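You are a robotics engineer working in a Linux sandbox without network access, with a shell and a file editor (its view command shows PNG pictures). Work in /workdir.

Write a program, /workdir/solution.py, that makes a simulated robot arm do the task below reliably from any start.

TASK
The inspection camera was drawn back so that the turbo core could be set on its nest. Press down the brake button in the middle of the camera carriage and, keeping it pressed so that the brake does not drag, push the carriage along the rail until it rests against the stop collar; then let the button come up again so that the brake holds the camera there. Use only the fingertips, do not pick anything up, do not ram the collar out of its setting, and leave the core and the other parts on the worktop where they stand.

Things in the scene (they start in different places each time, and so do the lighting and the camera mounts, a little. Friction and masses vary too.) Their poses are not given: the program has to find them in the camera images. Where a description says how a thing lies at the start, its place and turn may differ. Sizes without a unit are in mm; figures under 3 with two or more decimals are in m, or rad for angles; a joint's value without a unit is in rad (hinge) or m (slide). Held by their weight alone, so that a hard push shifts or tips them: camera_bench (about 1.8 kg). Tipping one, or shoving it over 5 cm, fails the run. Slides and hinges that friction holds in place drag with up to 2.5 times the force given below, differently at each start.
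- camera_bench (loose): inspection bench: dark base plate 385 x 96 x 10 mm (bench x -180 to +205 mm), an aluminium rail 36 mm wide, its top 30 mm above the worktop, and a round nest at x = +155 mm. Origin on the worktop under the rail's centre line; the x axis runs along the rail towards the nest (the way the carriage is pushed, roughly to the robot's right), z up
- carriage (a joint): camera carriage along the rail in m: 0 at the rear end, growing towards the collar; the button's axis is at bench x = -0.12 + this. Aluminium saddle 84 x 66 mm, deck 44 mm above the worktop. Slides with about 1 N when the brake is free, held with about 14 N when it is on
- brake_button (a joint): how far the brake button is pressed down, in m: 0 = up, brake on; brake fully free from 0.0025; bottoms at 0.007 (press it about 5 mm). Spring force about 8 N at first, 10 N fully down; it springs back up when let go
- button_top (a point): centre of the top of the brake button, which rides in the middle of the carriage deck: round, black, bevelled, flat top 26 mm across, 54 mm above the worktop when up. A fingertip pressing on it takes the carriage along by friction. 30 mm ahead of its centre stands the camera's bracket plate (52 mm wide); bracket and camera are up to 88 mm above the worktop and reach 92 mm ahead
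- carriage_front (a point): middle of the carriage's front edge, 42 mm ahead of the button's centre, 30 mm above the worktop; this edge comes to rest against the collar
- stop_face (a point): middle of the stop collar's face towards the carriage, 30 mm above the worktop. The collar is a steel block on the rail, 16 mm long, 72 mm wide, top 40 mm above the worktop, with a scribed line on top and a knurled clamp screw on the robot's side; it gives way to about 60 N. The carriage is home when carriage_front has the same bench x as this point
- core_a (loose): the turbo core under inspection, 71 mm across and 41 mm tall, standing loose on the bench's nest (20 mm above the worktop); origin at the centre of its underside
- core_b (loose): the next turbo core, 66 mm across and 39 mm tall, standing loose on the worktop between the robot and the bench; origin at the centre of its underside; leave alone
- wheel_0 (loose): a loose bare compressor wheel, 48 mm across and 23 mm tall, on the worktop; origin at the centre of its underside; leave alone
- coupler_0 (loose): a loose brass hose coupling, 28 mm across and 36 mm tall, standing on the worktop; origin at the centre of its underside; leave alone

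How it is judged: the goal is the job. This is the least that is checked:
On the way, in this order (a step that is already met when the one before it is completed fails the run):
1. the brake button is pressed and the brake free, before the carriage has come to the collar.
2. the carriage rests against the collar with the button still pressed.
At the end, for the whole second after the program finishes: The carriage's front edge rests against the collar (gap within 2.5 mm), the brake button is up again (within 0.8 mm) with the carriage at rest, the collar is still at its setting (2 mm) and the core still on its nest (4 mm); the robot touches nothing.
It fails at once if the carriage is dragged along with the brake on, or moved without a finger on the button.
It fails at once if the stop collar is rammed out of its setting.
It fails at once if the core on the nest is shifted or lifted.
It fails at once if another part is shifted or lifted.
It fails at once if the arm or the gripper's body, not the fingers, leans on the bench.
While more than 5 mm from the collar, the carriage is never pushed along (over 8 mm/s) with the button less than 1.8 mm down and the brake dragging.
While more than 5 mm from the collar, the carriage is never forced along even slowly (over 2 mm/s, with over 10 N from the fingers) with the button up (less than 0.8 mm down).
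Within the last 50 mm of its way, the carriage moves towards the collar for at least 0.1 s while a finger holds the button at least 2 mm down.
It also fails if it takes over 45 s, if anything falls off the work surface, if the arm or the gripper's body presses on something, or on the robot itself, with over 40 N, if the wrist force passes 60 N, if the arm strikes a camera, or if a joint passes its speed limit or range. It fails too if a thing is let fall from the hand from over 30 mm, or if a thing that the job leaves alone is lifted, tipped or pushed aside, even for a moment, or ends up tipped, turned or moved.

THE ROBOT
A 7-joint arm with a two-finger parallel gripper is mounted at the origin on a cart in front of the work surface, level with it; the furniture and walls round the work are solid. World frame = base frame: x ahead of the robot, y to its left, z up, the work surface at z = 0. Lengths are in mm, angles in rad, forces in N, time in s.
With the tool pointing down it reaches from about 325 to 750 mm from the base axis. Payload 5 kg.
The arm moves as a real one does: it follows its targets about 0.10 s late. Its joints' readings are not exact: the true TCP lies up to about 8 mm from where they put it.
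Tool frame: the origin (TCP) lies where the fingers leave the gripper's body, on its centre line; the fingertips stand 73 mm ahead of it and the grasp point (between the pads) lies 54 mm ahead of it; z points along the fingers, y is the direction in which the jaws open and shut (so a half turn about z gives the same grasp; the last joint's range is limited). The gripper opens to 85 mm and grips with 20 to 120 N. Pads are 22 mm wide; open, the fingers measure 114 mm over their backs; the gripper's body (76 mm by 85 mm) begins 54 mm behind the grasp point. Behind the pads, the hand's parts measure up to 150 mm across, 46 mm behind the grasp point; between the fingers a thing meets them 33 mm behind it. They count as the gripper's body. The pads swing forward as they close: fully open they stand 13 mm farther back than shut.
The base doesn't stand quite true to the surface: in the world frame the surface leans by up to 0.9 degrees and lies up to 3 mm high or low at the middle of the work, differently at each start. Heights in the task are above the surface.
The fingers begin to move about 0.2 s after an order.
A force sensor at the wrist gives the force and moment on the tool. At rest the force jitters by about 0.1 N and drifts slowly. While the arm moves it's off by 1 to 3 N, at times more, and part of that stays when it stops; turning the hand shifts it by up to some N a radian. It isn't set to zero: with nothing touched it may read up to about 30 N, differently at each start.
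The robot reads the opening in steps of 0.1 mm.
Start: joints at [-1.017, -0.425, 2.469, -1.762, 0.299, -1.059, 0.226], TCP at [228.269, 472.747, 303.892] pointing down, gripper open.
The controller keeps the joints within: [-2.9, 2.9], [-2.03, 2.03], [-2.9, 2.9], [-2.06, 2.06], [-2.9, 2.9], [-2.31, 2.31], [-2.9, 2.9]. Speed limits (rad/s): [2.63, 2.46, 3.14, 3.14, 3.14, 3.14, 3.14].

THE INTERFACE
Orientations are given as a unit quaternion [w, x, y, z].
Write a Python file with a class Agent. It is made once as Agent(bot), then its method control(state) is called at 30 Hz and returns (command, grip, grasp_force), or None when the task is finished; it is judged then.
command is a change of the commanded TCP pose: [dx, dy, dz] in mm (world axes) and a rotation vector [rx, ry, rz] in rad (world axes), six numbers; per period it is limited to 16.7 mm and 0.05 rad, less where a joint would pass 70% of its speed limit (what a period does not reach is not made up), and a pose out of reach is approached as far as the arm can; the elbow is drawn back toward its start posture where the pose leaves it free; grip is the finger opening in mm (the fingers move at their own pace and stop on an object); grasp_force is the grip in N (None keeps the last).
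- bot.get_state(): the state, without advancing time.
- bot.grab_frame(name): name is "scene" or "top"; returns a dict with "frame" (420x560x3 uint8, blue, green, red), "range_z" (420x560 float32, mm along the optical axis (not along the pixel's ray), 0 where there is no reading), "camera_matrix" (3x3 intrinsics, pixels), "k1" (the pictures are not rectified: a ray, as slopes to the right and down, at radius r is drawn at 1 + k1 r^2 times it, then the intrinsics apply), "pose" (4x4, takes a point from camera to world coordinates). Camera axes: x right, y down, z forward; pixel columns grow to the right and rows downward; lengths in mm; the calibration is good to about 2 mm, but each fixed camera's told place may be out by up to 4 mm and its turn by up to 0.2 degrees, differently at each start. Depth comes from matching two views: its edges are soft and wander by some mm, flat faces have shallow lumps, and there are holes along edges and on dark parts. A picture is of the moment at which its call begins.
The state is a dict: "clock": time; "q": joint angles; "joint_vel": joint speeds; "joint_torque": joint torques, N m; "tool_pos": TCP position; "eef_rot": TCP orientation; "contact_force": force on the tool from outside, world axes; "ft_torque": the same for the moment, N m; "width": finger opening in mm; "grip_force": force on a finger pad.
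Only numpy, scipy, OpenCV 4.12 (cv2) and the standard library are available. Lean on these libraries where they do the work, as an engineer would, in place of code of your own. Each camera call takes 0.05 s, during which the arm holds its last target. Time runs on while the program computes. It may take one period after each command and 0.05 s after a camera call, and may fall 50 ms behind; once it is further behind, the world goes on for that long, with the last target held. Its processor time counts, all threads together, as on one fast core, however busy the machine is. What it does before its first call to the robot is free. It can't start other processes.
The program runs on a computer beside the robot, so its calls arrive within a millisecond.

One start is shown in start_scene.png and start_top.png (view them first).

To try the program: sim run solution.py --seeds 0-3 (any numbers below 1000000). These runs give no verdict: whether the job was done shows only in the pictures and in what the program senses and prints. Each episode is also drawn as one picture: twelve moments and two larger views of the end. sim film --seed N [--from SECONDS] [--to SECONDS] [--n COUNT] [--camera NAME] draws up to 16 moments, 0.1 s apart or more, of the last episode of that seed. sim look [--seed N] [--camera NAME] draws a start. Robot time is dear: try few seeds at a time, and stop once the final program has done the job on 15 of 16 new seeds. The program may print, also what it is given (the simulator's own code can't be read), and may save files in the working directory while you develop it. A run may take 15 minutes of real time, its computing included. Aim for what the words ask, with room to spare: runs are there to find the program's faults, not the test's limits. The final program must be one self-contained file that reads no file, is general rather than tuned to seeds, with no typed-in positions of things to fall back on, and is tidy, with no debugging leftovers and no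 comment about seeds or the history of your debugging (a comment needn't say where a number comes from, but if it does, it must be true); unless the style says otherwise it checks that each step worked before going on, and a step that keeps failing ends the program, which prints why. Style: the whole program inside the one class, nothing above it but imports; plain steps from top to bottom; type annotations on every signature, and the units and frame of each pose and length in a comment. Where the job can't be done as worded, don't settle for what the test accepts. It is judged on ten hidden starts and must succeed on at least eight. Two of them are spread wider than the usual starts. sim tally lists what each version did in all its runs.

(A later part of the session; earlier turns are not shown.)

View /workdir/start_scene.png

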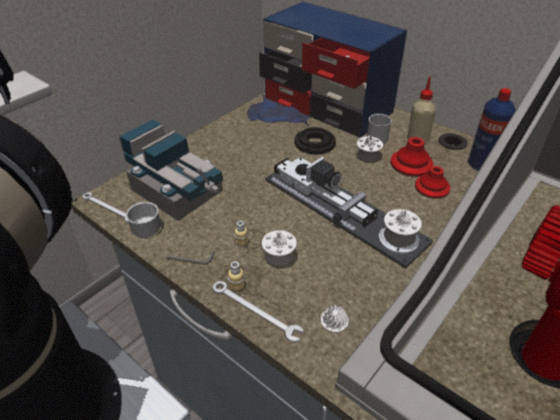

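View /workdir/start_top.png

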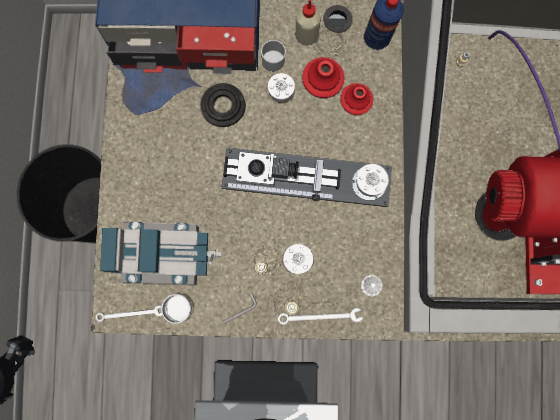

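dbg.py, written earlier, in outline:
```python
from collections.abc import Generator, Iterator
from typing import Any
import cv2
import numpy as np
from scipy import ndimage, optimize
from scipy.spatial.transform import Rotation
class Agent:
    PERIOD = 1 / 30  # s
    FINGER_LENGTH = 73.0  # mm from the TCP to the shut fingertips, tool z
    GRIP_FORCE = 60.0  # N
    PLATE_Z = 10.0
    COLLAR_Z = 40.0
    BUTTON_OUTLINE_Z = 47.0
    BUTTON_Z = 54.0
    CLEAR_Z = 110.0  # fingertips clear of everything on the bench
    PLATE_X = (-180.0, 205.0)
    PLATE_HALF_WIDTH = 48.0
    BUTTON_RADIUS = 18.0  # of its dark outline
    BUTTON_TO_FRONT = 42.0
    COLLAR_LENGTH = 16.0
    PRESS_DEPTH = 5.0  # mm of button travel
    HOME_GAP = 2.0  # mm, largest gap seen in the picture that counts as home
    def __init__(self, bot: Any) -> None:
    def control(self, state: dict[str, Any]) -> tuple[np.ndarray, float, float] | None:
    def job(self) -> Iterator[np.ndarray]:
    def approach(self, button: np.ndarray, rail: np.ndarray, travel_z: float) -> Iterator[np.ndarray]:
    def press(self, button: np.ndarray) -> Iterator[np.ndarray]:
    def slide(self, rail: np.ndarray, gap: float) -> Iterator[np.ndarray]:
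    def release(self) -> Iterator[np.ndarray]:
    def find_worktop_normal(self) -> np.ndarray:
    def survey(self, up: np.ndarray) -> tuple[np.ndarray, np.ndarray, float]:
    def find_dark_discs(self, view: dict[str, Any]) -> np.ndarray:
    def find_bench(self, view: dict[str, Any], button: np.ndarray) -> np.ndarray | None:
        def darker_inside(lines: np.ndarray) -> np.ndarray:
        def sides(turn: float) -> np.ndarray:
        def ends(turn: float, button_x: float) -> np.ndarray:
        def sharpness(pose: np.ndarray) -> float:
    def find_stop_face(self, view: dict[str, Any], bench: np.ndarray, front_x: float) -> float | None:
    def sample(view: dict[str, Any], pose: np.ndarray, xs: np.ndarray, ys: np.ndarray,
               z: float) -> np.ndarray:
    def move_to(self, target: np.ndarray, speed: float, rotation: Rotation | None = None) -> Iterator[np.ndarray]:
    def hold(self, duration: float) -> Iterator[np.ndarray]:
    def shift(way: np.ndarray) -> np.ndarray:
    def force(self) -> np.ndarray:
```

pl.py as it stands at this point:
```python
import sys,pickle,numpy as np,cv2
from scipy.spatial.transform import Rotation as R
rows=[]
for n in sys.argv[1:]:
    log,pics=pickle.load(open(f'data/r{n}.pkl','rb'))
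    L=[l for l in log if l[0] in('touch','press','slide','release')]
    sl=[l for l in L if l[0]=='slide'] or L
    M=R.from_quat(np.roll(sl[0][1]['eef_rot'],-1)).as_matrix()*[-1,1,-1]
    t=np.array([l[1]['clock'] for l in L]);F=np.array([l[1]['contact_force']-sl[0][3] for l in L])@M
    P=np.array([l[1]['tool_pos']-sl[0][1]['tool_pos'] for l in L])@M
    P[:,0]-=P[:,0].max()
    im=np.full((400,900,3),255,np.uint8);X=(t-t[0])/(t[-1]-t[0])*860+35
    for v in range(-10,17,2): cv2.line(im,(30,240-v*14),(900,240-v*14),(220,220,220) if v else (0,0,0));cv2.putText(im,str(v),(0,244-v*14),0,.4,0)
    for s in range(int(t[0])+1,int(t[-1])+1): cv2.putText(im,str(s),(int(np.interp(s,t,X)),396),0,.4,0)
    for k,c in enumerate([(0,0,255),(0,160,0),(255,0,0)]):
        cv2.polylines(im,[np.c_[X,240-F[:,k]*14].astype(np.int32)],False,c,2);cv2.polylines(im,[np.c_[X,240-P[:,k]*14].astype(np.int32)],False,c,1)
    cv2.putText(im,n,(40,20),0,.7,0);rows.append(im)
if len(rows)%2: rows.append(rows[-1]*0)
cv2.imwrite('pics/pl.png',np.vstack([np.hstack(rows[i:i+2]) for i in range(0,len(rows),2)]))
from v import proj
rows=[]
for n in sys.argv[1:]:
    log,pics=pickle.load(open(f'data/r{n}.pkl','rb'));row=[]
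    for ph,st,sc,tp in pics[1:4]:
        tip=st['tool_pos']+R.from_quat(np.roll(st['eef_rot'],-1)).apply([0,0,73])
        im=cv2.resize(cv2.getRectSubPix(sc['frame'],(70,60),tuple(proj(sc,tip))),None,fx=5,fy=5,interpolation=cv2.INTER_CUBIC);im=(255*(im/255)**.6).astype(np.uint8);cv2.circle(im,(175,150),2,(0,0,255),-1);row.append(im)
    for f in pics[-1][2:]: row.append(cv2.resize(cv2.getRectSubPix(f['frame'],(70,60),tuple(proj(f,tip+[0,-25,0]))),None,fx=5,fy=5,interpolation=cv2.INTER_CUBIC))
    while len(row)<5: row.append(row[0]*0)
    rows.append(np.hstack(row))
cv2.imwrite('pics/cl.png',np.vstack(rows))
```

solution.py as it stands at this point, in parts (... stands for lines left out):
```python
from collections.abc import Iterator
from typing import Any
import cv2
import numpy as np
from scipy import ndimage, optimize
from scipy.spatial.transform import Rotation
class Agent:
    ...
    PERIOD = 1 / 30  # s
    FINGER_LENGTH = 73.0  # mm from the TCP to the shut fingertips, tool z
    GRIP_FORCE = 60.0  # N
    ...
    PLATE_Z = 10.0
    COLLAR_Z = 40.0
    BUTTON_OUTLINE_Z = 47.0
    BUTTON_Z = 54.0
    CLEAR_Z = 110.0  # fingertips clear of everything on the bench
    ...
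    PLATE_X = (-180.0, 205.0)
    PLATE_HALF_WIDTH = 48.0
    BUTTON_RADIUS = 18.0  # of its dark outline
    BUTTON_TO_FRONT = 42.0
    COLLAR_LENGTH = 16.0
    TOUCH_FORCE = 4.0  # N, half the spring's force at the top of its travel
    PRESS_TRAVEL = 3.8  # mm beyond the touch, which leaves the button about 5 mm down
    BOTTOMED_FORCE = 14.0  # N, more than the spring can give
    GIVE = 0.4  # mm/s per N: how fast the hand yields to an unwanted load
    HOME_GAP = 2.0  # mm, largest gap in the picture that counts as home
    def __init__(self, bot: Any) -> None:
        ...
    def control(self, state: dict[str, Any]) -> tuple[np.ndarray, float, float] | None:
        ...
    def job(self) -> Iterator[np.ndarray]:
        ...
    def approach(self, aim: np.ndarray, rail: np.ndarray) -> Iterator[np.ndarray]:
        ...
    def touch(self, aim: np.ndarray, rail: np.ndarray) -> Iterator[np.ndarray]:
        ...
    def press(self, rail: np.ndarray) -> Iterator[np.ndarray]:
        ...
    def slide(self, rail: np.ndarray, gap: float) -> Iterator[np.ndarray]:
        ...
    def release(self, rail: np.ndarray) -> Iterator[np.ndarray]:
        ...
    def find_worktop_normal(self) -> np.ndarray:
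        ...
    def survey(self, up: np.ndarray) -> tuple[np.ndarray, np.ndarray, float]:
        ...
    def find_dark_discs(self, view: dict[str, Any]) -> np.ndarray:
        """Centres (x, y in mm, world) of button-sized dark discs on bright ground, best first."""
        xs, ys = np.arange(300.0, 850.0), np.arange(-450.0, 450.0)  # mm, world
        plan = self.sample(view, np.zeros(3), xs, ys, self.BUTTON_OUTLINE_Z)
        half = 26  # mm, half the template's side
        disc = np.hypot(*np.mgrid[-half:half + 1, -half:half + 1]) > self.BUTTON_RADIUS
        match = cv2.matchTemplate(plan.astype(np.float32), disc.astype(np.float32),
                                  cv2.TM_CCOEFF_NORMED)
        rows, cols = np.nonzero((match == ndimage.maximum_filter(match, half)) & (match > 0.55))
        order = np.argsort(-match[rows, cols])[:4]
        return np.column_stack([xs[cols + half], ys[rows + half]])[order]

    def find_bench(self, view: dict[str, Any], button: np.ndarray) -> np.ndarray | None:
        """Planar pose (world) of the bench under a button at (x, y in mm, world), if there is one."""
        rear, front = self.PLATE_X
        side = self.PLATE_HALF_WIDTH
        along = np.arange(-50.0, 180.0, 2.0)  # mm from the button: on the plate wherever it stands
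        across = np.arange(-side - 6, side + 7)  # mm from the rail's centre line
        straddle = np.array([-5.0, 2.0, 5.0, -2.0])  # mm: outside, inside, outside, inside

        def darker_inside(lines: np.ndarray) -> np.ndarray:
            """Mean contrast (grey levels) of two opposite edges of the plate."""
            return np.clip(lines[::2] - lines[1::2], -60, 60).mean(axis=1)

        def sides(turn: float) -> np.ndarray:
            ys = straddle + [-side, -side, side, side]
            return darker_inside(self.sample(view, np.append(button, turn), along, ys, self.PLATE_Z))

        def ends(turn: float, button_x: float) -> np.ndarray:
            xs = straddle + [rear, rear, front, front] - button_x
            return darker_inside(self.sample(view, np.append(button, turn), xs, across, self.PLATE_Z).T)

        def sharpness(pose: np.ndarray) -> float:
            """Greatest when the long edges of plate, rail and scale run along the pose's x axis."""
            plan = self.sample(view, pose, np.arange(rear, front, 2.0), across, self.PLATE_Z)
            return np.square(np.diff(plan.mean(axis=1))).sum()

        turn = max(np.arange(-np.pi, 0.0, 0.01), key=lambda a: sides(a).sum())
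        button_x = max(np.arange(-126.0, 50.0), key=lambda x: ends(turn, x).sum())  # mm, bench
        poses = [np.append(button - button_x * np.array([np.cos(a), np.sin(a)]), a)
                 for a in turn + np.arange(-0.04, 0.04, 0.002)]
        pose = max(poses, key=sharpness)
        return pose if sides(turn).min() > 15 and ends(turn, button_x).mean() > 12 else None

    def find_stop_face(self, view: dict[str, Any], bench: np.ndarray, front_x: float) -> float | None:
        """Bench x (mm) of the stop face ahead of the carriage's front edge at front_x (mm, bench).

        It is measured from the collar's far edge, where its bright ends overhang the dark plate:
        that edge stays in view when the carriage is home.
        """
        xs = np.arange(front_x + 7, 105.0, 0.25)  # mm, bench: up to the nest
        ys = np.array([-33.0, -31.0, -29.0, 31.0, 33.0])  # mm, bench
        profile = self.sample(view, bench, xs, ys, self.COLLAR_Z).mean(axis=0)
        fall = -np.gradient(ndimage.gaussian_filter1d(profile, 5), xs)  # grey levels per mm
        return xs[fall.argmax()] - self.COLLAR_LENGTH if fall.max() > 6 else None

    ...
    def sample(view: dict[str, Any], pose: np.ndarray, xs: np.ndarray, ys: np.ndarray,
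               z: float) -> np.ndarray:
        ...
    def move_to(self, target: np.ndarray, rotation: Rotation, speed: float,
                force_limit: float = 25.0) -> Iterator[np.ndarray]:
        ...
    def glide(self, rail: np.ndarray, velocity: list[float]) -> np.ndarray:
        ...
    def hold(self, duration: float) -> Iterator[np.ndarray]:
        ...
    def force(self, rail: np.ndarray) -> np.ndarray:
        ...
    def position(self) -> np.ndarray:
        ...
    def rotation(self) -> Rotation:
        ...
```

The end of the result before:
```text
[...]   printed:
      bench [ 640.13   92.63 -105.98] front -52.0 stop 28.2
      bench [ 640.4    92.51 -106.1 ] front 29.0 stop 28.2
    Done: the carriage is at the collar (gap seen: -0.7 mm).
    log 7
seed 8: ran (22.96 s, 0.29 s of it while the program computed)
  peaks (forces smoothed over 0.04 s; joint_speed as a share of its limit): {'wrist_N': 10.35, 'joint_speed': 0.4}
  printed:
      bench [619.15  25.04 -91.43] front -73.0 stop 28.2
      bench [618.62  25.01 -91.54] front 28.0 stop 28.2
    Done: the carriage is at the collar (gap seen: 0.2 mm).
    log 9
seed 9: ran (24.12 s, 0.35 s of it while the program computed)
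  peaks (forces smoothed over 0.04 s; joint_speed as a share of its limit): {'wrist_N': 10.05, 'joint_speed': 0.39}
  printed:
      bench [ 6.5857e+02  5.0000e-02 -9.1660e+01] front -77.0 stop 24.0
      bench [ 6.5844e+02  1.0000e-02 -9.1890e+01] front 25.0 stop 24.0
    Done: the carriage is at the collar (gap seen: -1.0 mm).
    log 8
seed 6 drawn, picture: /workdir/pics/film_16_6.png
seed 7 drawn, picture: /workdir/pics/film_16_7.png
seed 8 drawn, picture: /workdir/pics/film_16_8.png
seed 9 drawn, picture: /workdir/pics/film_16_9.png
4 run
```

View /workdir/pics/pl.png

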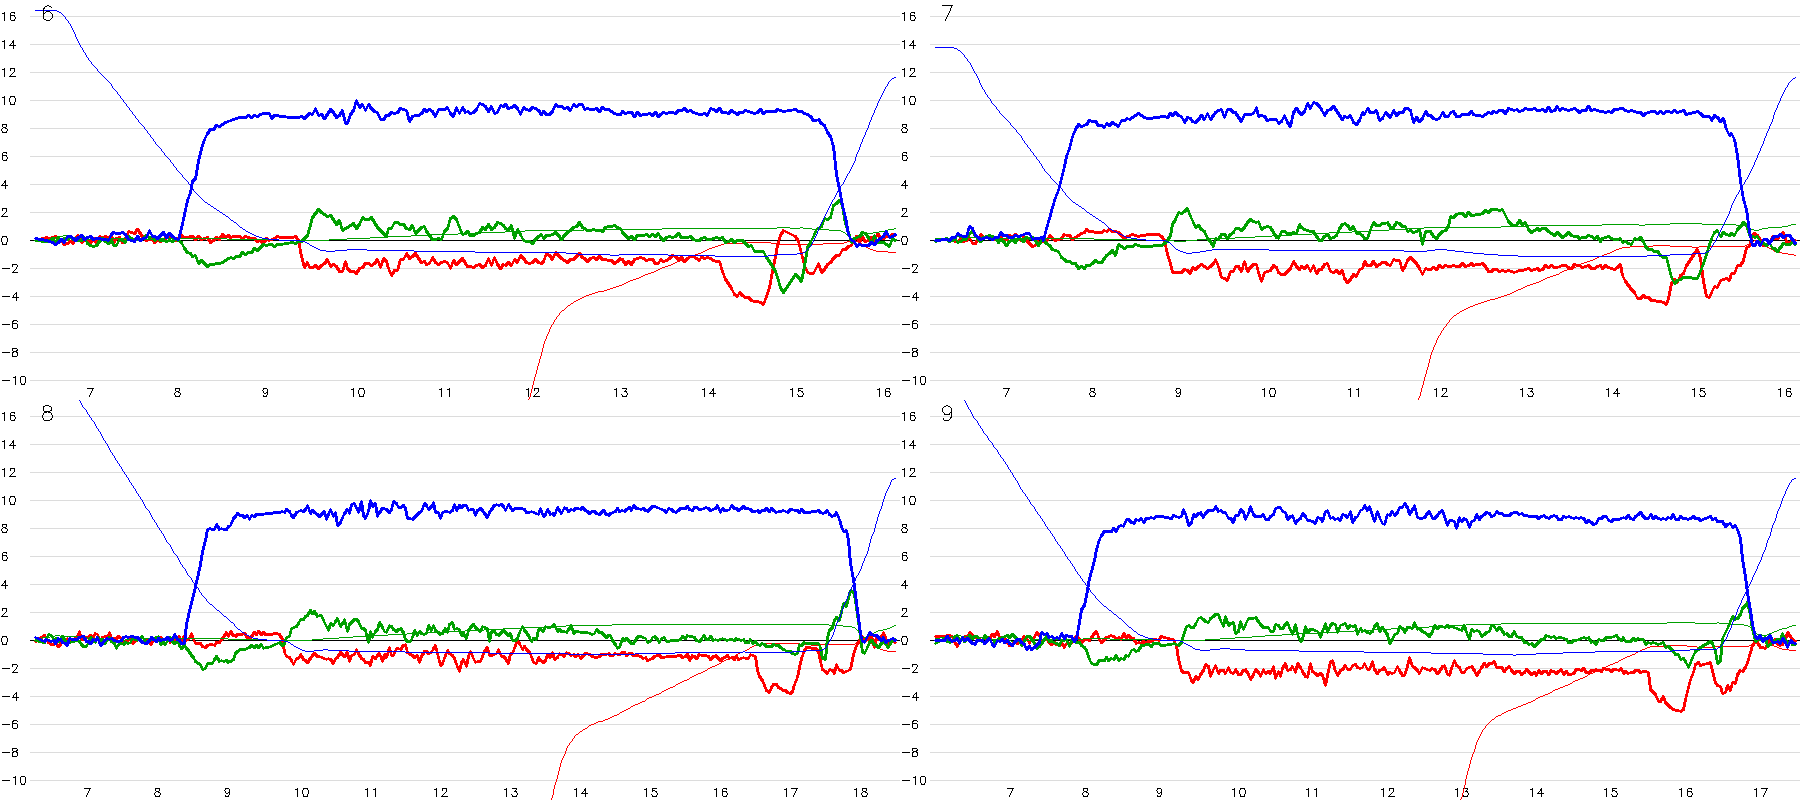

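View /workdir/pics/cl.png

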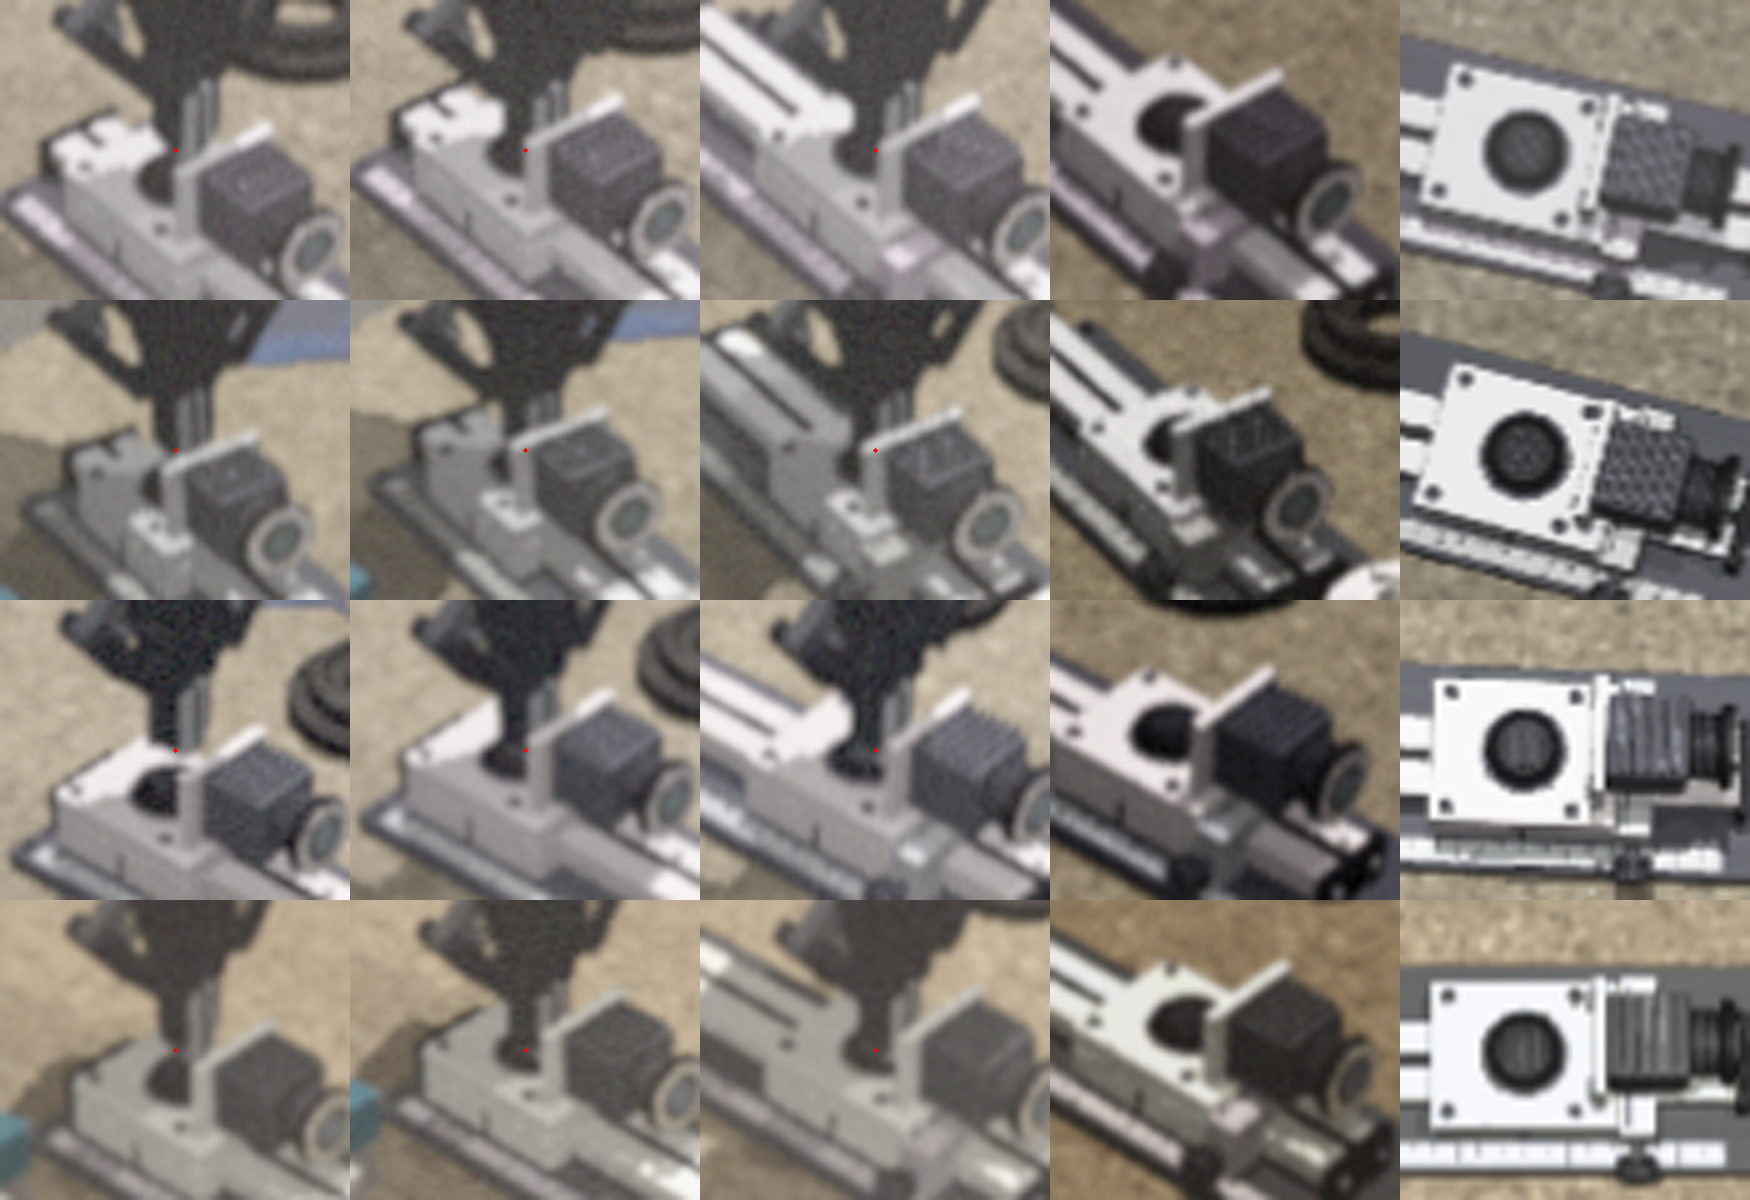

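```bash
cd /workdir; sed 's/        return pose if sides/        self.m=[*sides(turn),ends(turn,button_x).mean()]\n&/; s/        return xs\[fall.argmax/        self.m+=[fall.max(),fall[abs(xs-xs[fall.argmax()])>5].max()]\n&/; s/        order = np.argsort/        self.d=match.max()\n&/' solution.py > dbg.py; python3 - <<'E'
import pickle,numpy as np
from dbg import Agent
np.set_printoptions(precision=1,suppress=True,linewidth=150)
class B:
    def get_state(s): return {}
    def grab_frame(s,n): return s.f
for n in range(10):
    log,p=pickle.load(open(f'data/r{n}.pkl','rb'))
    for f in(p[0][3],p[-1][3]):
        o=[]
        for k in(.55,1.5,1):
            b=B();b.f=dict(f,frame=np.clip(f['frame']*float(k),0,255));a=Agent(b)
            try:o.append(a.survey(np.array([0,0,1.]))[2])
            except RuntimeError:o.append(np.nan)
        print(n,np.array(o),round(a.d,2),np.array(a.m))
E
awk 'length>100{print FILENAME":"FNR": "length}' solution.py; cat solution.py
```

```text
0 [72.8 72.8 72.8] 0.89 [41.7 29.  33.8 26.5  7. ]
0 [-0.2 -1.  -0.2] 0.9 [36.7 29.3 32.  24.2  5.7]
1 [105.2 105.5 105.2] 0.94 [33.5 32.7 37.8 38.2  0.5]
1 [-0.8 -0.5 -0.8] 0.94 [36.2 31.9 37.6 39.2  1. ]
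2 [69.5 69.8 69.5] 0.91 [45.3 39.6 40.3 31.1  4.2]
2 [0.2 0.2 0.2] 0.92 [46.3 34.  40.5 33.5  0.2]
3 [102.2 102.5 102.2] 0.93 [39.3 37.5 38.4 38.   0.9]
3 [-0.8 -0.5 -0.8] 0.94 [39.5 36.8 40.2 34.3  2.7]
4 [79.5 79.8 79.5] 0.94 [50.  46.5 40.3 36.7  0.3]
4 [-1.  -0.8 -1. ] 0.95 [44.9 42.  40.7 35.9  0.4]
5 [120.2 120.5 120.2] 0.92 [51.9 44.1 44.6 37.6  6.2]
5 [ nan -0.5 -0.5] 0.92 [56.6 27.6 44.6 35.8  0.4]
6 [72.2 72.5 72.2] 0.92 [39.5 30.8 38.5 33.3  3. ]
6 [-0.2  0.  -0.2] 0.93 [38.5 28.8 38.5 34.1  3. ]
7 [80.2 80.5 80.2] 0.93 [51.4 39.8 35.4 36.8  1.1]
7 [ nan -0.8 -0.7] 0.92 [45.8 29.1 35.5 36.8  0.5]
8 [101. 101. 101.] 0.92 [35.8 37.6 37.9 33.3  3.1]
8 [ nan -0.7 -1. ] 0.92 [37.7 30.9 37.8 33.3  1.9]
9 [101.2 101.  101.2] 0.92 [45.8 52.4 45.  42.6  2.3]
9 [0.3 0.  0.2] 0.93 [53.2 43.5 45.5 42.8  0.6]
solution.py:61: 101
solution.py:178: 103
solution.py:209: 102
solution.py:222: 101
solution.py:226: 104
solution.py:240: 102
solution.py:255: 102
solution.py:279: 102
from collections.abc import Iterator
from typing import Any

import cv2
import numpy as np
from scipy import ndimage, optimize
from scipy.spatial.transform import Rotation


class Agent:
    """Presses the brake button with shut fingertips and slides the carriage to the collar.

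    Units are mm, rad, N and s. Poses are in the world frame unless marked otherwise.
    A planar pose is (x, y, heading). Rail axes: x towards the collar, y across, z up.
    Each step is a generator that yields one change of the TCP pose per period.
    """

    PERIOD = 1 / 30  # s
    FINGER_LENGTH = 73.0  # mm from the TCP to the shut fingertips, tool z
    GRIP_FORCE = 60.0  # N

    # Heights above the worktop, mm.
    PLATE_Z = 10.0
    COLLAR_Z = 40.0
    BUTTON_OUTLINE_Z = 47.0
    BUTTON_Z = 54.0
    CLEAR_Z = 110.0  # fingertips clear of everything on the bench

    # Lengths in the bench frame, mm.
    PLATE_X = (-180.0, 205.0)
    PLATE_HALF_WIDTH = 48.0
    BUTTON_RADIUS = 18.0  # of its dark outline
    BUTTON_TO_FRONT = 42.0
    COLLAR_LENGTH = 16.0

    TOUCH_FORCE = 4.0  # N, half the spring's force at the top of its travel
    PRESS_TRAVEL = 3.8  # mm beyond the touch, which leaves the button about 5 mm down
    BOTTOMED_FORCE = 14.0  # N, more than the spring can give
    GIVE = 0.4  # mm/s per N: how fast the hand yields to an unwanted load
    HOME_GAP = 2.0  # mm, largest gap in the picture that counts as home

    def __init__(self, bot: Any) -> None:
        self.bot = bot
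        self.state: dict[str, Any] = bot.get_state()
        self.force_zero = np.zeros(3)  # N, world axes: the reading with nothing touched
        self.steps = self.job()

    def control(self, state: dict[str, Any]) -> tuple[np.ndarray, float, float] | None:
        self.state = state
        try:
            return next(self.steps), 0.0, self.GRIP_FORCE
        except StopIteration:
            return None
        except RuntimeError as fault:
            print(f"Giving up: {fault}.")
            return None

    # ---- The steps ----

    def job(self) -> Iterator[np.ndarray]:
        park, park_rotation = self.position(), self.rotation()  # TCP pose clear of the cameras' view
        up = self.find_worktop_normal()
        button, rail, gap = self.survey(up)
        for set_back in (4.0, 8.0):  # mm behind the button's centre, away from the bracket
            aim = button - set_back * rail[0]  # mm, world
            try:
                yield from self.approach(aim, rail)
                yield from self.touch(aim, rail)
                yield from self.press(rail)
                yield from self.slide(rail, gap)
            except RuntimeError as fault:
                print(f"Backing off: {fault}.")
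            yield from self.release(rail)
            yield from self.move_to(np.append(self.position()[:2], park[2]), self.rotation(), 180.0)
            yield from self.move_to(park, park_rotation, 270.0)
            button, rail, gap = self.survey(up)
            if gap <= self.HOME_GAP:
                print(f"Done: the carriage is at the collar (gap seen: {gap:.1f} mm).")
                return
        raise RuntimeError(f"the carriage is still {gap:.1f} mm from the collar after two tries")

    def approach(self, aim: np.ndarray, rail: np.ndarray) -> Iterator[np.ndarray]:
        """Bring the fingertips just above aim (mm, world), jaws across the rail; zero the force."""
        hand = Rotation.from_matrix(np.column_stack([-rail[0], rail[1], -rail[2]]))
        clear = aim + (self.FINGER_LENGTH + self.CLEAR_Z - self.BUTTON_Z) * rail[2]  # mm, world
        hover = aim + (self.FINGER_LENGTH + 14.0) * rail[2]  # mm, world
        yield from self.move_to(np.append(clear[:2], self.position()[2]), hand, 240.0)
        if self.state["width"] > 2.0:
            raise RuntimeError("the fingers did not shut")
        yield from self.move_to(clear, hand, 150.0)
        yield from self.move_to(hover, hand, 30.0, force_limit=8.0)
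        readings = []
        for command in self.hold(0.25):
            yield command
            readings.append(self.state["contact_force"])
        self.force_zero = np.mean(readings, axis=0)

    def touch(self, aim: np.ndarray, rail: np.ndarray) -> Iterator[np.ndarray]:
        """Go down until the button, expected at aim (mm, world), pushes back."""
        while self.force(rail)[2] < self.TOUCH_FORCE:
            if rail[2] @ (self.position() - aim) < self.FINGER_LENGTH - 14.0:
                raise RuntimeError("felt no button under the fingertips")
            yield self.glide(rail, [0.0, 0.0, -8.0])

    def press(self, rail: np.ndarray) -> Iterator[np.ndarray]:
        """Press the button until the brake is free; it must give way like its spring."""
        goal = rail[2] @ self.position() - self.PRESS_TRAVEL  # mm, rail z
        deadline = self.state["clock"] + 3.0
        while (left := rail[2] @ self.position() - goal) > 0.15:
            force = self.force(rail)
            if force[2] > self.BOTTOMED_FORCE or self.state["clock"] > deadline:
                raise RuntimeError("what is under the fingertips does not go down like the button")
            yield self.glide(rail, [*self.GIVE * force[:2], -min(3.0 * left, 5.0)])
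        if self.force(rail)[2] < 6.0:
            raise RuntimeError("the button's spring is not pushing back")

    def slide(self, rail: np.ndarray, gap: float) -> Iterator[np.ndarray]:
        """Take the carriage along until the collar, seen gap mm ahead along rail x, is felt."""
        goal = rail[0] @ self.position() + gap  # mm, rail x
        started = self.state["clock"]
        pushes: list[float] = []  # N along rail x, one a period
        while True:
            left = goal - rail[0] @ self.position()  # mm
            elapsed = self.state["clock"] - started
            force = self.force(rail)
            pushes.append(-force[0])
            drag = np.median(pushes[-30:])  # N: sliding friction and the sensor's present offset
            if left < 4.0 and min(pushes[-2:]) > drag + 1.5:
                break
            if force[2] < self.TOUCH_FORCE:
                raise RuntimeError("the fingertips lost the button")
            if min(pushes[-2:]) > 7.0:
                raise RuntimeError(f"the carriage is held back {left:.1f} mm before the collar")
            if left < -4.0 or elapsed > 14.0:
                raise RuntimeError("the collar was not felt where it was seen")
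            speed = min(np.clip(2.5 * (left - 3.0), 2.5, 25.0), 50.0 * elapsed)  # mm/s
            overload = max(force[2] - self.BOTTOMED_FORCE, 0.0)
            yield self.glide(rail, [speed, self.GIVE * force[1], self.GIVE * overload])

        # Ease the push towards the sliding friction, so that the loose bench is not shoved.
        for _ in range(round(0.6 / self.PERIOD)):
            force = self.force(rail)
            excess = np.clip(-force[0] - drag, 0.0, 2.5)  # N
            yield self.glide(rail, [-4.0 * self.GIVE * excess, self.GIVE * force[1], 0.0])

    def release(self, rail: np.ndarray) -> Iterator[np.ndarray]:
        """Rise slowly along the button's axis, so that it comes up and the brake takes hold."""
        start = self.position()  # mm, world
        for _ in range(round(1.0 / self.PERIOD)):
            yield self.glide(rail, [0.0, 0.0, 12.0])
        yield from self.hold(0.2)
        if rail[2] @ (self.position() - start) < 8.0:
            raise RuntimeError("the fingertips did not rise off the button")

    # ---- Seeing ----

    def find_worktop_normal(self) -> np.ndarray:
        """The worktop's unit normal (world axes) from plane fits to both cameras' depth."""
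        slopes = []
        for name in ("top", "scene"):
            shot = self.bot.grab_frame(name)
            rows, cols = 5 * np.array(np.nonzero(shot["range_z"][::5, ::5]))
            pixels = np.column_stack([cols, rows]).astype(float)[:, None]
            distortion = np.array([shot["k1"], 0, 0, 0])
            rays = cv2.undistortPoints(pixels, shot["camera_matrix"], distortion)[:, 0]
            points = np.column_stack([rays, np.ones(len(rays))]) * shot["range_z"][rows, cols, None]
            points = points @ shot["pose"][:3, :3].T + shot["pose"][:3, 3]  # mm, world
            x, y, z = points.T
            points = points[(abs(z) < 20) & (x > 325) & (x < 900) & (abs(y) < 300)]
            design = np.column_stack([points[:, :2], np.ones(len(points))])
            fit = optimize.least_squares(lambda plane: design @ plane - points[:, 2], np.zeros(3),
                                         loss="cauchy", f_scale=4.0, x_scale="jac")
            slopes.append(fit.x[:2])
        normal = np.append(-np.mean(slopes, axis=0), 1.0)
        return normal / np.linalg.norm(normal)

    def survey(self, up: np.ndarray) -> tuple[np.ndarray, np.ndarray, float]:
        """The button's top (mm, world), the rail axes (rows, world) and the gap to the collar (mm)."""
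        shots = [self.bot.grab_frame("top") for _ in range(3)]
        view = dict(shots[0], grey=np.mean([s["frame"] for s in shots], axis=(0, 3)))
        for centre in self.find_dark_discs(view):
            bench = self.find_bench(view, centre)
            if bench is None:
                continue
            heading = np.array([np.cos(bench[2]), np.sin(bench[2]), 0.0])
            front_x = heading[:2] @ (centre - bench[:2]) + self.BUTTON_TO_FRONT  # mm, bench
            stop_x = self.find_stop_face(view, bench, front_x)
            if stop_x is None:
                continue
            across = np.cross(up, heading)
            across /= np.linalg.norm(across)
            rail = np.array([np.cross(across, up), across, up])
            return np.append(centre, self.BUTTON_Z), rail, stop_x - front_x
        raise RuntimeError("the top camera does not show the bench with its button and collar")

    def find_dark_discs(self, view: dict[str, Any]) -> np.ndarray:
        """Centres (x, y in mm, world) of button-sized dark discs on bright ground, best first."""
        xs, ys = np.arange(300.0, 850.0), np.arange(-450.0, 450.0)  # mm, world
        plan = self.sample(view, np.zeros(3), xs, ys, self.BUTTON_OUTLINE_Z)
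        half = 26  # mm, half the template's side
        disc = np.hypot(*np.mgrid[-half:half + 1, -half:half + 1]) > self.BUTTON_RADIUS
        match = cv2.matchTemplate(plan.astype(np.float32), disc.astype(np.float32),
                                  cv2.TM_CCOEFF_NORMED)
        rows, cols = np.nonzero((match == ndimage.maximum_filter(match, half)) & (match > 0.55))
        order = np.argsort(-match[rows, cols])[:4]
        return np.column_stack([xs[cols + half], ys[rows + half]])[order]

    def find_bench(self, view: dict[str, Any], button: np.ndarray) -> np.ndarray | None:
        """Planar pose (world) of the bench under a button at (x, y in mm, world), if there is one."""
        rear, front = self.PLATE_X
        side = self.PLATE_HALF_WIDTH
        along = np.arange(-50.0, 180.0, 2.0)  # mm from the button: on the plate wherever it stands
        across = np.arange(-side - 6, side + 7)  # mm from the rail's centre line
        straddle = np.array([-5.0, 2.0, 5.0, -2.0])  # mm: outside, inside, outside, inside

        def darker_inside(lines: np.ndarray) -> np.ndarray:
            """Mean contrast (grey levels) of two opposite edges of the plate."""
            return np.clip(lines[::2] - lines[1::2], -60, 60).mean(axis=1)

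        def sides(turn: float) -> np.ndarray:
            ys = straddle + [-side, -side, side, side]
            return darker_inside(self.sample(view, np.append(button, turn), along, ys, self.PLATE_Z))

        def ends(turn: float, button_x: float) -> np.ndarray:
            xs = straddle + [rear, rear, front, front] - button_x
            return darker_inside(self.sample(view, np.append(button, turn), xs, across, self.PLATE_Z).T)

        def sharpness(pose: np.ndarray) -> float:
            """Greatest when the long edges of plate, rail and scale run along the pose's x axis."""
            plan = self.sample(view, pose, np.arange(rear, front, 2.0), across, self.PLATE_Z)
            return np.square(np.diff(plan.mean(axis=1))).sum()

        turn = max(np.arange(-np.pi, 0.0, 0.01), key=lambda a: sides(a).sum())
        button_x = max(np.arange(-126.0, 50.0), key=lambda x: ends(turn, x).sum())  # mm, bench
        poses = [np.append(button - button_x * np.array([np.cos(a), np.sin(a)]), a)
                 for a in turn + np.arange(-0.04, 0.04, 0.002)]
        pose = max(poses, key=sharpness)
        return pose if sides(turn).min() > 15 and ends(turn, button_x).mean() > 12 else None

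    def find_stop_face(self, view: dict[str, Any], bench: np.ndarray, front_x: float) -> float | None:
        """Bench x (mm) of the stop face ahead of the carriage's front edge at front_x (mm, bench).

        It is measured from the collar's far edge, where its bright ends overhang the dark plate:
        that edge stays in view when the carriage is home.
        """
        xs = np.arange(front_x + 7, 105.0, 0.25)  # mm, bench: up to the nest
        ys = np.array([-33.0, -31.0, -29.0, 31.0, 33.0])  # mm, bench
        profile = self.sample(view, bench, xs, ys, self.COLLAR_Z).mean(axis=0)
        fall = -np.gradient(ndimage.gaussian_filter1d(profile, 5), xs)  # grey levels per mm
        return xs[fall.argmax()] - self.COLLAR_LENGTH if fall.max() > 6 else None

    @staticmethod
    def sample(view: dict[str, Any], pose: np.ndarray, xs: np.ndarray, ys: np.ndarray,
               z: float) -> np.ndarray:
        """Grey levels on the grid ys by xs (mm, frame of the planar pose) at height z (mm, world)."""
        x, y = np.meshgrid(xs, ys)
        cos, sin = np.cos(pose[2]), np.sin(pose[2])
        world = np.dstack([pose[0] + cos * x - sin * y, pose[1] + sin * x + cos * y,
                           np.full(x.shape, z)])
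        camera = (world - view["pose"][:3, 3]) @ view["pose"][:3, :3]
        rays = camera[..., :2] / camera[..., 2:]
        rays *= 1 + view["k1"] * (rays ** 2).sum(axis=2, keepdims=True)
        pixels = rays @ view["camera_matrix"][:2, :2].T + view["camera_matrix"][:2, 2]
        return ndimage.map_coordinates(view["grey"], [pixels[..., 1], pixels[..., 0]],
                                       order=1, mode="nearest")

    # ---- Moving and feeling ----

    def move_to(self, target: np.ndarray, rotation: Rotation, speed: float,
                force_limit: float = 25.0) -> Iterator[np.ndarray]:
        """Swing the TCP round the base to target (mm, world) and rotation (world).

        The mean speed is in mm/s; a change of force over force_limit (N) stops the move.
        """
        start, start_force = self.position(), np.array(self.state["contact_force"])
        turn = (rotation * self.rotation().inv()).as_rotvec()  # rad, world axes
        duration = max(np.linalg.norm(target - start) / speed, np.linalg.norm(turn) / 0.6, 0.3)
        progress = (1 - np.cos(np.linspace(0, np.pi, int(duration / self.PERIOD) + 1))) / 2
        first, last = (np.array([np.hypot(x, y), np.arctan2(y, x), z]) for x, y, z in (start, target))
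        radius, bearing, height = (first + np.outer(progress, last - first)).T  # mm, rad, mm
        path = np.column_stack([radius * np.cos(bearing), radius * np.sin(bearing), height,
                                np.outer(progress, turn)])
        for command in np.diff(path, axis=0):
            if np.linalg.norm(self.state["contact_force"] - start_force) > force_limit:
                raise RuntimeError("the hand met something on its way")
            yield command
        yield from self.hold(0.3)
        if np.linalg.norm(target - self.position()) > 6.0:
            raise RuntimeError(f"the arm did not reach {target.round()} mm")

    def glide(self, rail: np.ndarray, velocity: list[float]) -> np.ndarray:
        """The command for one period at a velocity (mm/s, rail axes)."""
        return np.concatenate([self.PERIOD * (rail.T @ velocity), np.zeros(3)])

    def hold(self, duration: float) -> Iterator[np.ndarray]:
        """Keep the target for a duration (s)."""
        for _ in range(round(duration / self.PERIOD)):
            yield np.zeros(6)

    def force(self, rail: np.ndarray) -> np.ndarray:
        """Contact force on the fingers (N, rail axes)."""
        return rail @ (self.state["contact_force"] - self.force_zero)

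    def position(self) -> np.ndarray:
        """TCP position (mm, world)."""
        return np.array(self.state["tool_pos"])

    def rotation(self) -> Rotation:
        """TCP orientation (world)."""
        return Rotation.from_quat(np.roll(self.state["eef_rot"], -1))
```

```bash
cd /workdir; python3 - <<'E'
s=open('solution.py').read()
def r(a,b):
    global s
    assert a in s,a
    s=s.replace(a,b)
r('''        view = dict(shots[0], grey=np.mean([s["frame"] for s in shots], axis=(0, 3)))
''','''        grey = np.mean([shot["frame"] for shot in shots], axis=(0, 3))
        view = dict(shots[0], grey=grey * 120.0 / np.median(grey))  # evens out the lighting
''')
r("# TCP pose clear of the cameras' view","# mm, world: out of the view")
r("The button's top (mm, world), the rail axes (rows, world) and the gap to the collar (mm).","The button's top (mm, world), rail axes (rows, world) and gap to the collar (mm).")
r("world), if there is one.","world), if any.")
r('''            return darker_inside(self.sample(view, np.append(button, turn), along, ys, self.PLATE_Z))''','''            lines = self.sample(view, np.append(button, turn), along, ys, self.PLATE_Z)
            return darker_inside(lines)''')
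r('''            return darker_inside(self.sample(view, np.append(button, turn), xs, across, self.PLATE_Z).T)''','''            lines = self.sample(view, np.append(button, turn), xs, across, self.PLATE_Z)
            return darker_inside(lines.T)''')
r("bench: np.ndarray, front_x: float)","bench: np.ndarray,\n                       front_x: float)")
r("(mm, frame of the planar pose) at height z","(mm, the planar pose's frame) at height z")
r("Grey levels on the grid ys by xs","Grey levels on a grid ys by xs")
r("z]) for x, y, z in (start, target))","z])\n                       for x, y, z in (start, target))")
r("np.arange(-126.0, 50.0), key","np.arange(-126.0, 50.0), key")
open('solution.py','w').write(s)
import pickle,numpy as np
from solution import Agent
class B:
    def get_state(s): return {}
    def grab_frame(s,n): return s.f
for n in range(10):
    log,p=pickle.load(open(f'data/r{n}.pkl','rb'));o=[]
    for f in(p[0][3],p[-1][3]):
        for k in(.55,1.5,1):
            b=B();b.f=dict(f,frame=np.clip(f['frame']*float(k),0,255));o.append(Agent(b).survey(np.array([0,0,1.]))[2])
    print(np.round(o,1),np.median(f['frame'].mean(2)).round())
E
awk 'length>100{print FNR": "length}' solution.py; sim run solution.py --seeds 100-107
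```

```text
[72.8 72.8 72.8 -0.2 -1.  -0.2] 131.0
[105.2 105.5 105.2  -0.8  -0.5  -0.8] 134.0
[69.5 69.8 69.5  0.2  0.2  0.2] 131.0
[102.2 102.5 102.2  -0.8  -0.5  -0.8] 136.0
[79.5 79.8 79.5 -1.  -0.8 -1. ] 136.0
[120.2 120.5 120.2  -0.5  -0.5  -0.5] 132.0
[72.2 72.5 72.2 -0.2  0.  -0.2] 118.0
[80.2 80.5 80.2 -0.7 -0.8 -0.7] 119.0
[101.  101.  101.   -1.   -0.7  -1. ] 136.0
[101.2 101.  101.2   0.2   0.    0.2] 137.0
seed 100: ran (22.34 s, 0.38 s of it while the program computed)
  peaks (forces smoothed over 0.04 s; joint_speed as a share of its limit): {'wrist_N': 9.82, 'joint_speed': 0.38}
  printed:
    Done: the carriage is at the collar (gap seen: 0.2 mm).
seed 101: ran (21.57 s, 0.24 s of it while the program computed)
  peaks (forces smoothed over 0.04 s; joint_speed as a share of its limit): {'wrist_N': 10.24, 'joint_speed': 0.38}
  printed:
    Done: the carriage is at the collar (gap seen: -0.2 mm).
seed 102: ran (21.69 s, 0.26 s of it while the program computed)
  peaks (forces smoothed over 0.04 s; joint_speed as a share of its limit): {'wrist_N': 10.11, 'joint_speed': 0.38}
  printed:
    Done: the carriage is at the collar (gap seen: -0.8 mm).
seed 103: ran (22.49 s, 0.33 s of it while the program computed)
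  peaks (forces smoothed over 0.04 s; joint_speed as a share of its limit): {'wrist_N': 11.46, 'joint_speed': 0.39}
  printed:
    Done: the carriage is at the collar (gap seen: -0.7 mm).
seed 104: ran (22.78 s, 0.32 s of it while the program computed)
  peaks (forces smoothed over 0.04 s; joint_speed as a share of its limit): {'wrist_N': 10.12, 'joint_speed': 0.38}
  printed:
    Done: the carriage is at the collar (gap seen: -0.2 mm).
seed 105: ran (21.98 s, 0.32 s of it while the program computed)
  peaks (forces smoothed over 0.04 s; joint_speed as a share of its limit): {'wrist_N': 10.36, 'joint_speed': 0.39}
  printed:
    Done: the carriage is at the collar (gap seen: 0.0 mm).
seed 106: ran (22.4 s, 0.3 s of it while the program computed)
  peaks (forces smoothed over 0.04 s; joint_speed as a share of its limit): {'wrist_N': 10.68, 'joint_speed': 0.38}
  printed:
    Done: the carriage is at the collar (gap seen: -0.2 mm).
seed 107: ran (23.53 s, 0.33 s of it while the program computed)
  peaks (forces smoothed over 0.04 s; joint_speed as a share of its limit): {'wrist_N': 10.24, 'joint_speed': 0.4}
  printed:
    Done: the carriage is at the collar (gap seen: 0.5 mm).
seed 100 drawn, picture: /workdir/pics/film_24_100.png
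seed 101 drawn, picture: /workdir/pics/film_24_101.png
seed 102 drawn, picture: /workdir/pics/film_24_102.png
seed 103 drawn, picture: /workdir/pics/film_24_103.png
seed 104 drawn, picture: /workdir/pics/film_24_104.png
seed 105 drawn, picture: /workdir/pics/film_24_105.png
seed 106 drawn, picture: /workdir/pics/film_24_106.png
seed 107 drawn, picture: /workdir/pics/film_24_107.png
8 run
```

```bash
cd /workdir; sim run solution.py --seeds 108-115 | grep -v drawn; sim tally; python3 - <<'E'
import cv2,glob,numpy as np
t=[]
for s in range(100,116):
    im=cv2.imread(sorted(glob.glob(f'pics/film_*_{s}.png'))[-1])[790:1020,110:470];im=cv2.resize(im,None,fx=1.3,fy=1.3);cv2.putText(im,str(s),(5,20),0,.7,(0,255,255),2);t.append(im)
cv2.imwrite('pics/ends.png',np.vstack([np.hstack(t[i:i+4]) for i in range(0,16,4)]))
E
```

View /workdir/pics/ends.png

```text
seed 108: ran (21.6 s, 0.33 s of it while the program computed)
  peaks (forces smoothed over 0.04 s; joint_speed as a share of its limit): {'wrist_N': 10.42, 'joint_speed': 0.38}
  printed:
    Done: the carriage is at the collar (gap seen: 0.0 mm).
seed 109: ran (22.67 s, 0.38 s of it while the program computed)
  peaks (forces smoothed over 0.04 s; joint_speed as a share of its limit): {'wrist_N': 10.23, 'joint_speed': 0.38}
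  printed:
    Done: the carriage is at the collar (gap seen: 0.8 mm).
seed 110: ran (22.8 s, 0.37 s of it while the program computed)
  peaks (forces smoothed over 0.04 s; joint_speed as a share of its limit): {'wrist_N': 10.44, 'joint_speed': 0.39}
  printed:
    Done: the carriage is at the collar (gap seen: -1.0 mm).
seed 111: ran (21.45 s, 0.35 s of it while the program computed)
  peaks (forces smoothed over 0.04 s; joint_speed as a share of its limit): {'wrist_N': 10.17, 'joint_speed': 0.39}
  printed:
    Done: the carriage is at the collar (gap seen: 0.5 mm).
seed 112: ran (23.17 s, 0.31 s of it while the program computed)
  peaks (forces smoothed over 0.04 s; joint_speed as a share of its limit): {'wrist_N': 10.21, 'joint_speed': 0.37}
  printed:
    Done: the carriage is at the collar (gap seen: -0.8 mm).
seed 113: ran (22.88 s, 0.32 s of it while the program computed)
  peaks (forces smoothed over 0.04 s; joint_speed as a share of its limit): {'wrist_N': 10.68, 'joint_speed': 0.39}
  printed:
    Done: the carriage is at the collar (gap seen: 0.0 mm).
seed 114: ran (21.59 s, 0.29 s of it while the program computed)
  peaks (forces smoothed over 0.04 s; joint_speed as a share of its limit): {'wrist_N': 10.42, 'joint_speed': 0.39}
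  printed:
    Done: the carriage is at the collar (gap seen: 0.5 mm).
seed 115: ran (22.68 s, 0.32 s of it while the program computed)
  peaks (forces smoothed over 0.04 s; joint_speed as a share of its limit): {'wrist_N': 10.63, 'joint_speed': 0.39}
  printed:
    Done: the carriage is at the collar (gap seen: 0.2 mm).
8 run
version 1, dump.py: 6 runs, on seeds 0-5; peak wrist force 0 N, highest fall 0 mm, largest shift of a thing to be left alone 0 mm
version 2, dev.py: 2 runs, on seeds 0-1; peak wrist force 23 N, highest fall 0 mm, largest shift of a thing to be left alone 1 mm
version 3, dev.py: 4 runs, on seeds 2-5; peak wrist force 12 N, highest fall 0 mm, largest shift of a thing to be left alone 0 mm
version 4, dev.py: 4 runs, on seeds 6-9; peak wrist force 10 N, highest fall 0 mm, largest shift of a thing to be left alone 0 mm
version 5, solution.py as it stands: 16 runs, on seeds 100-115; peak wrist force 12 N, highest fall 0 mm, largest shift of a thing to be left alone 0 mm
```

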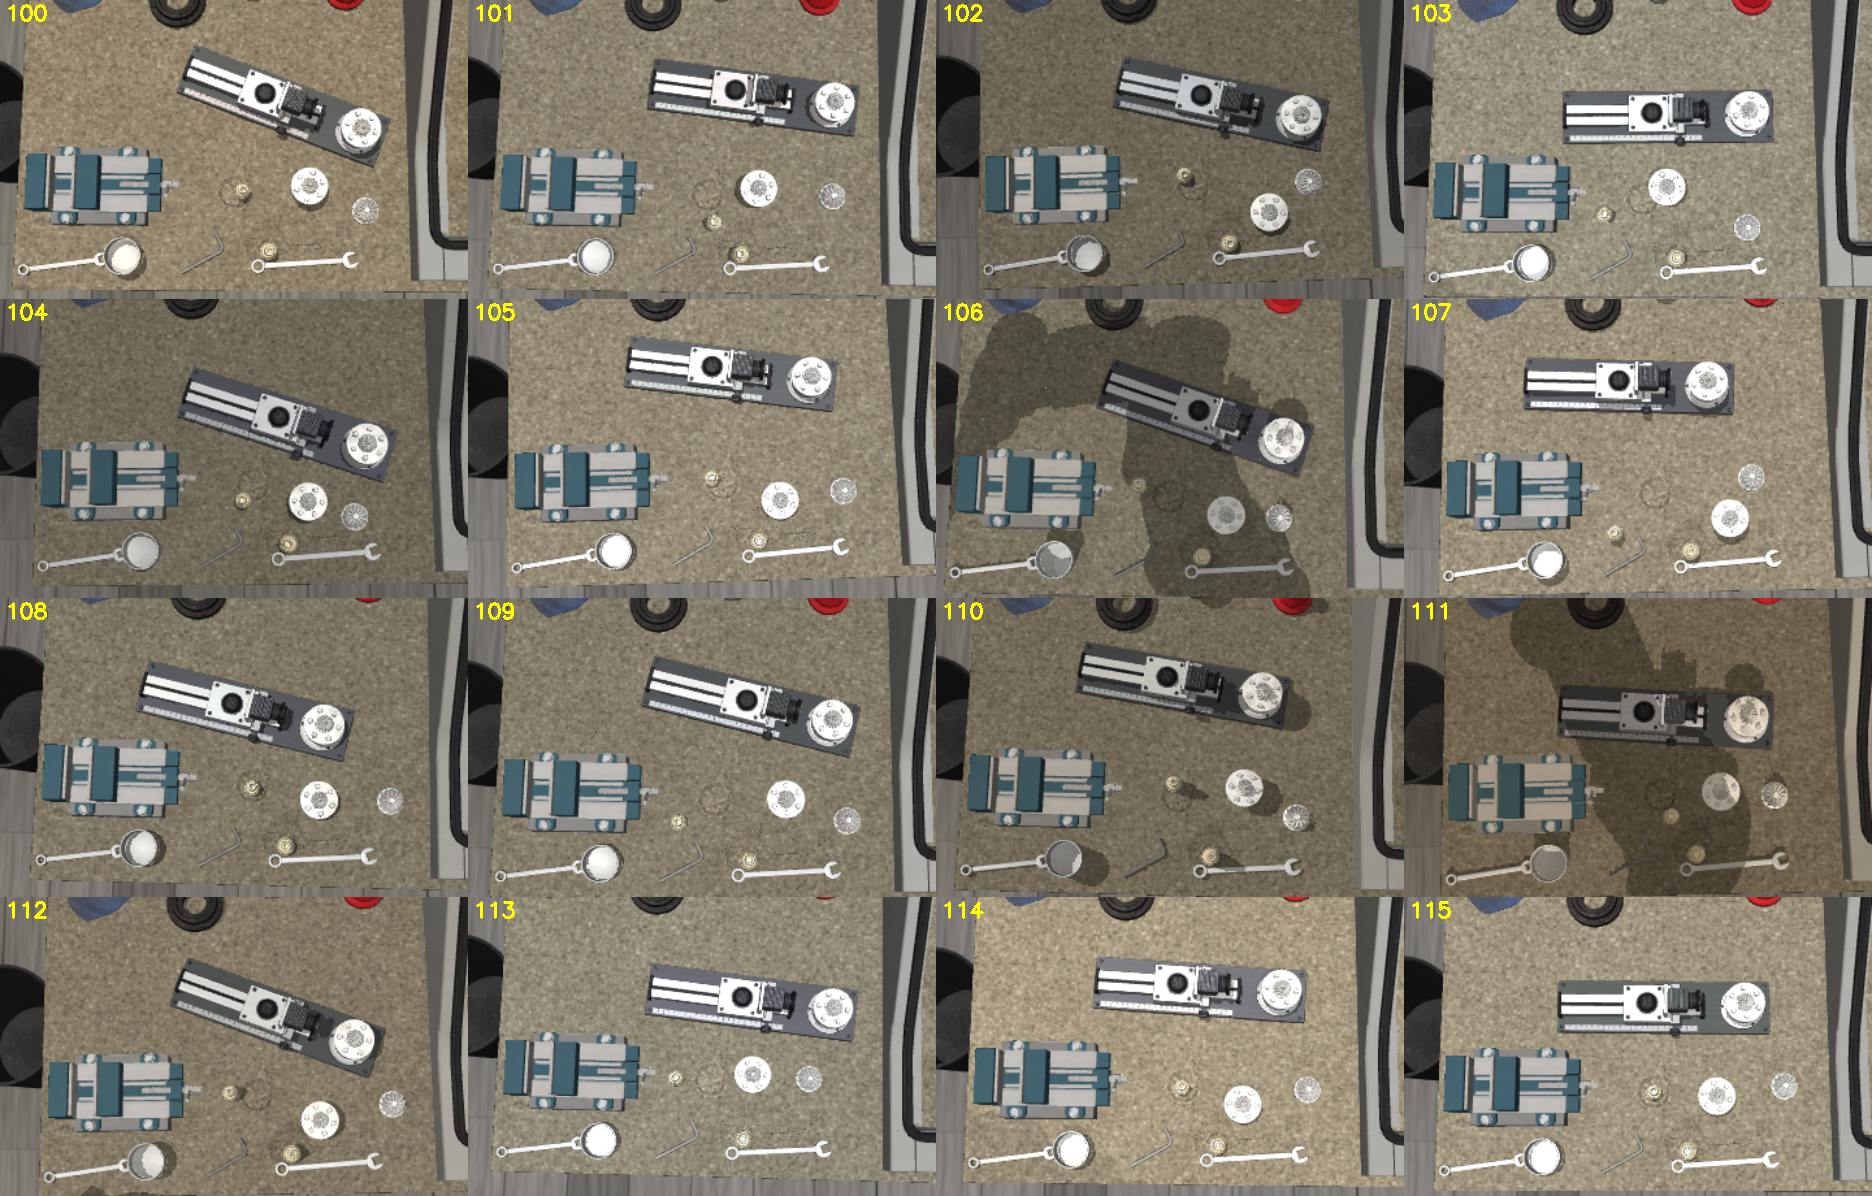

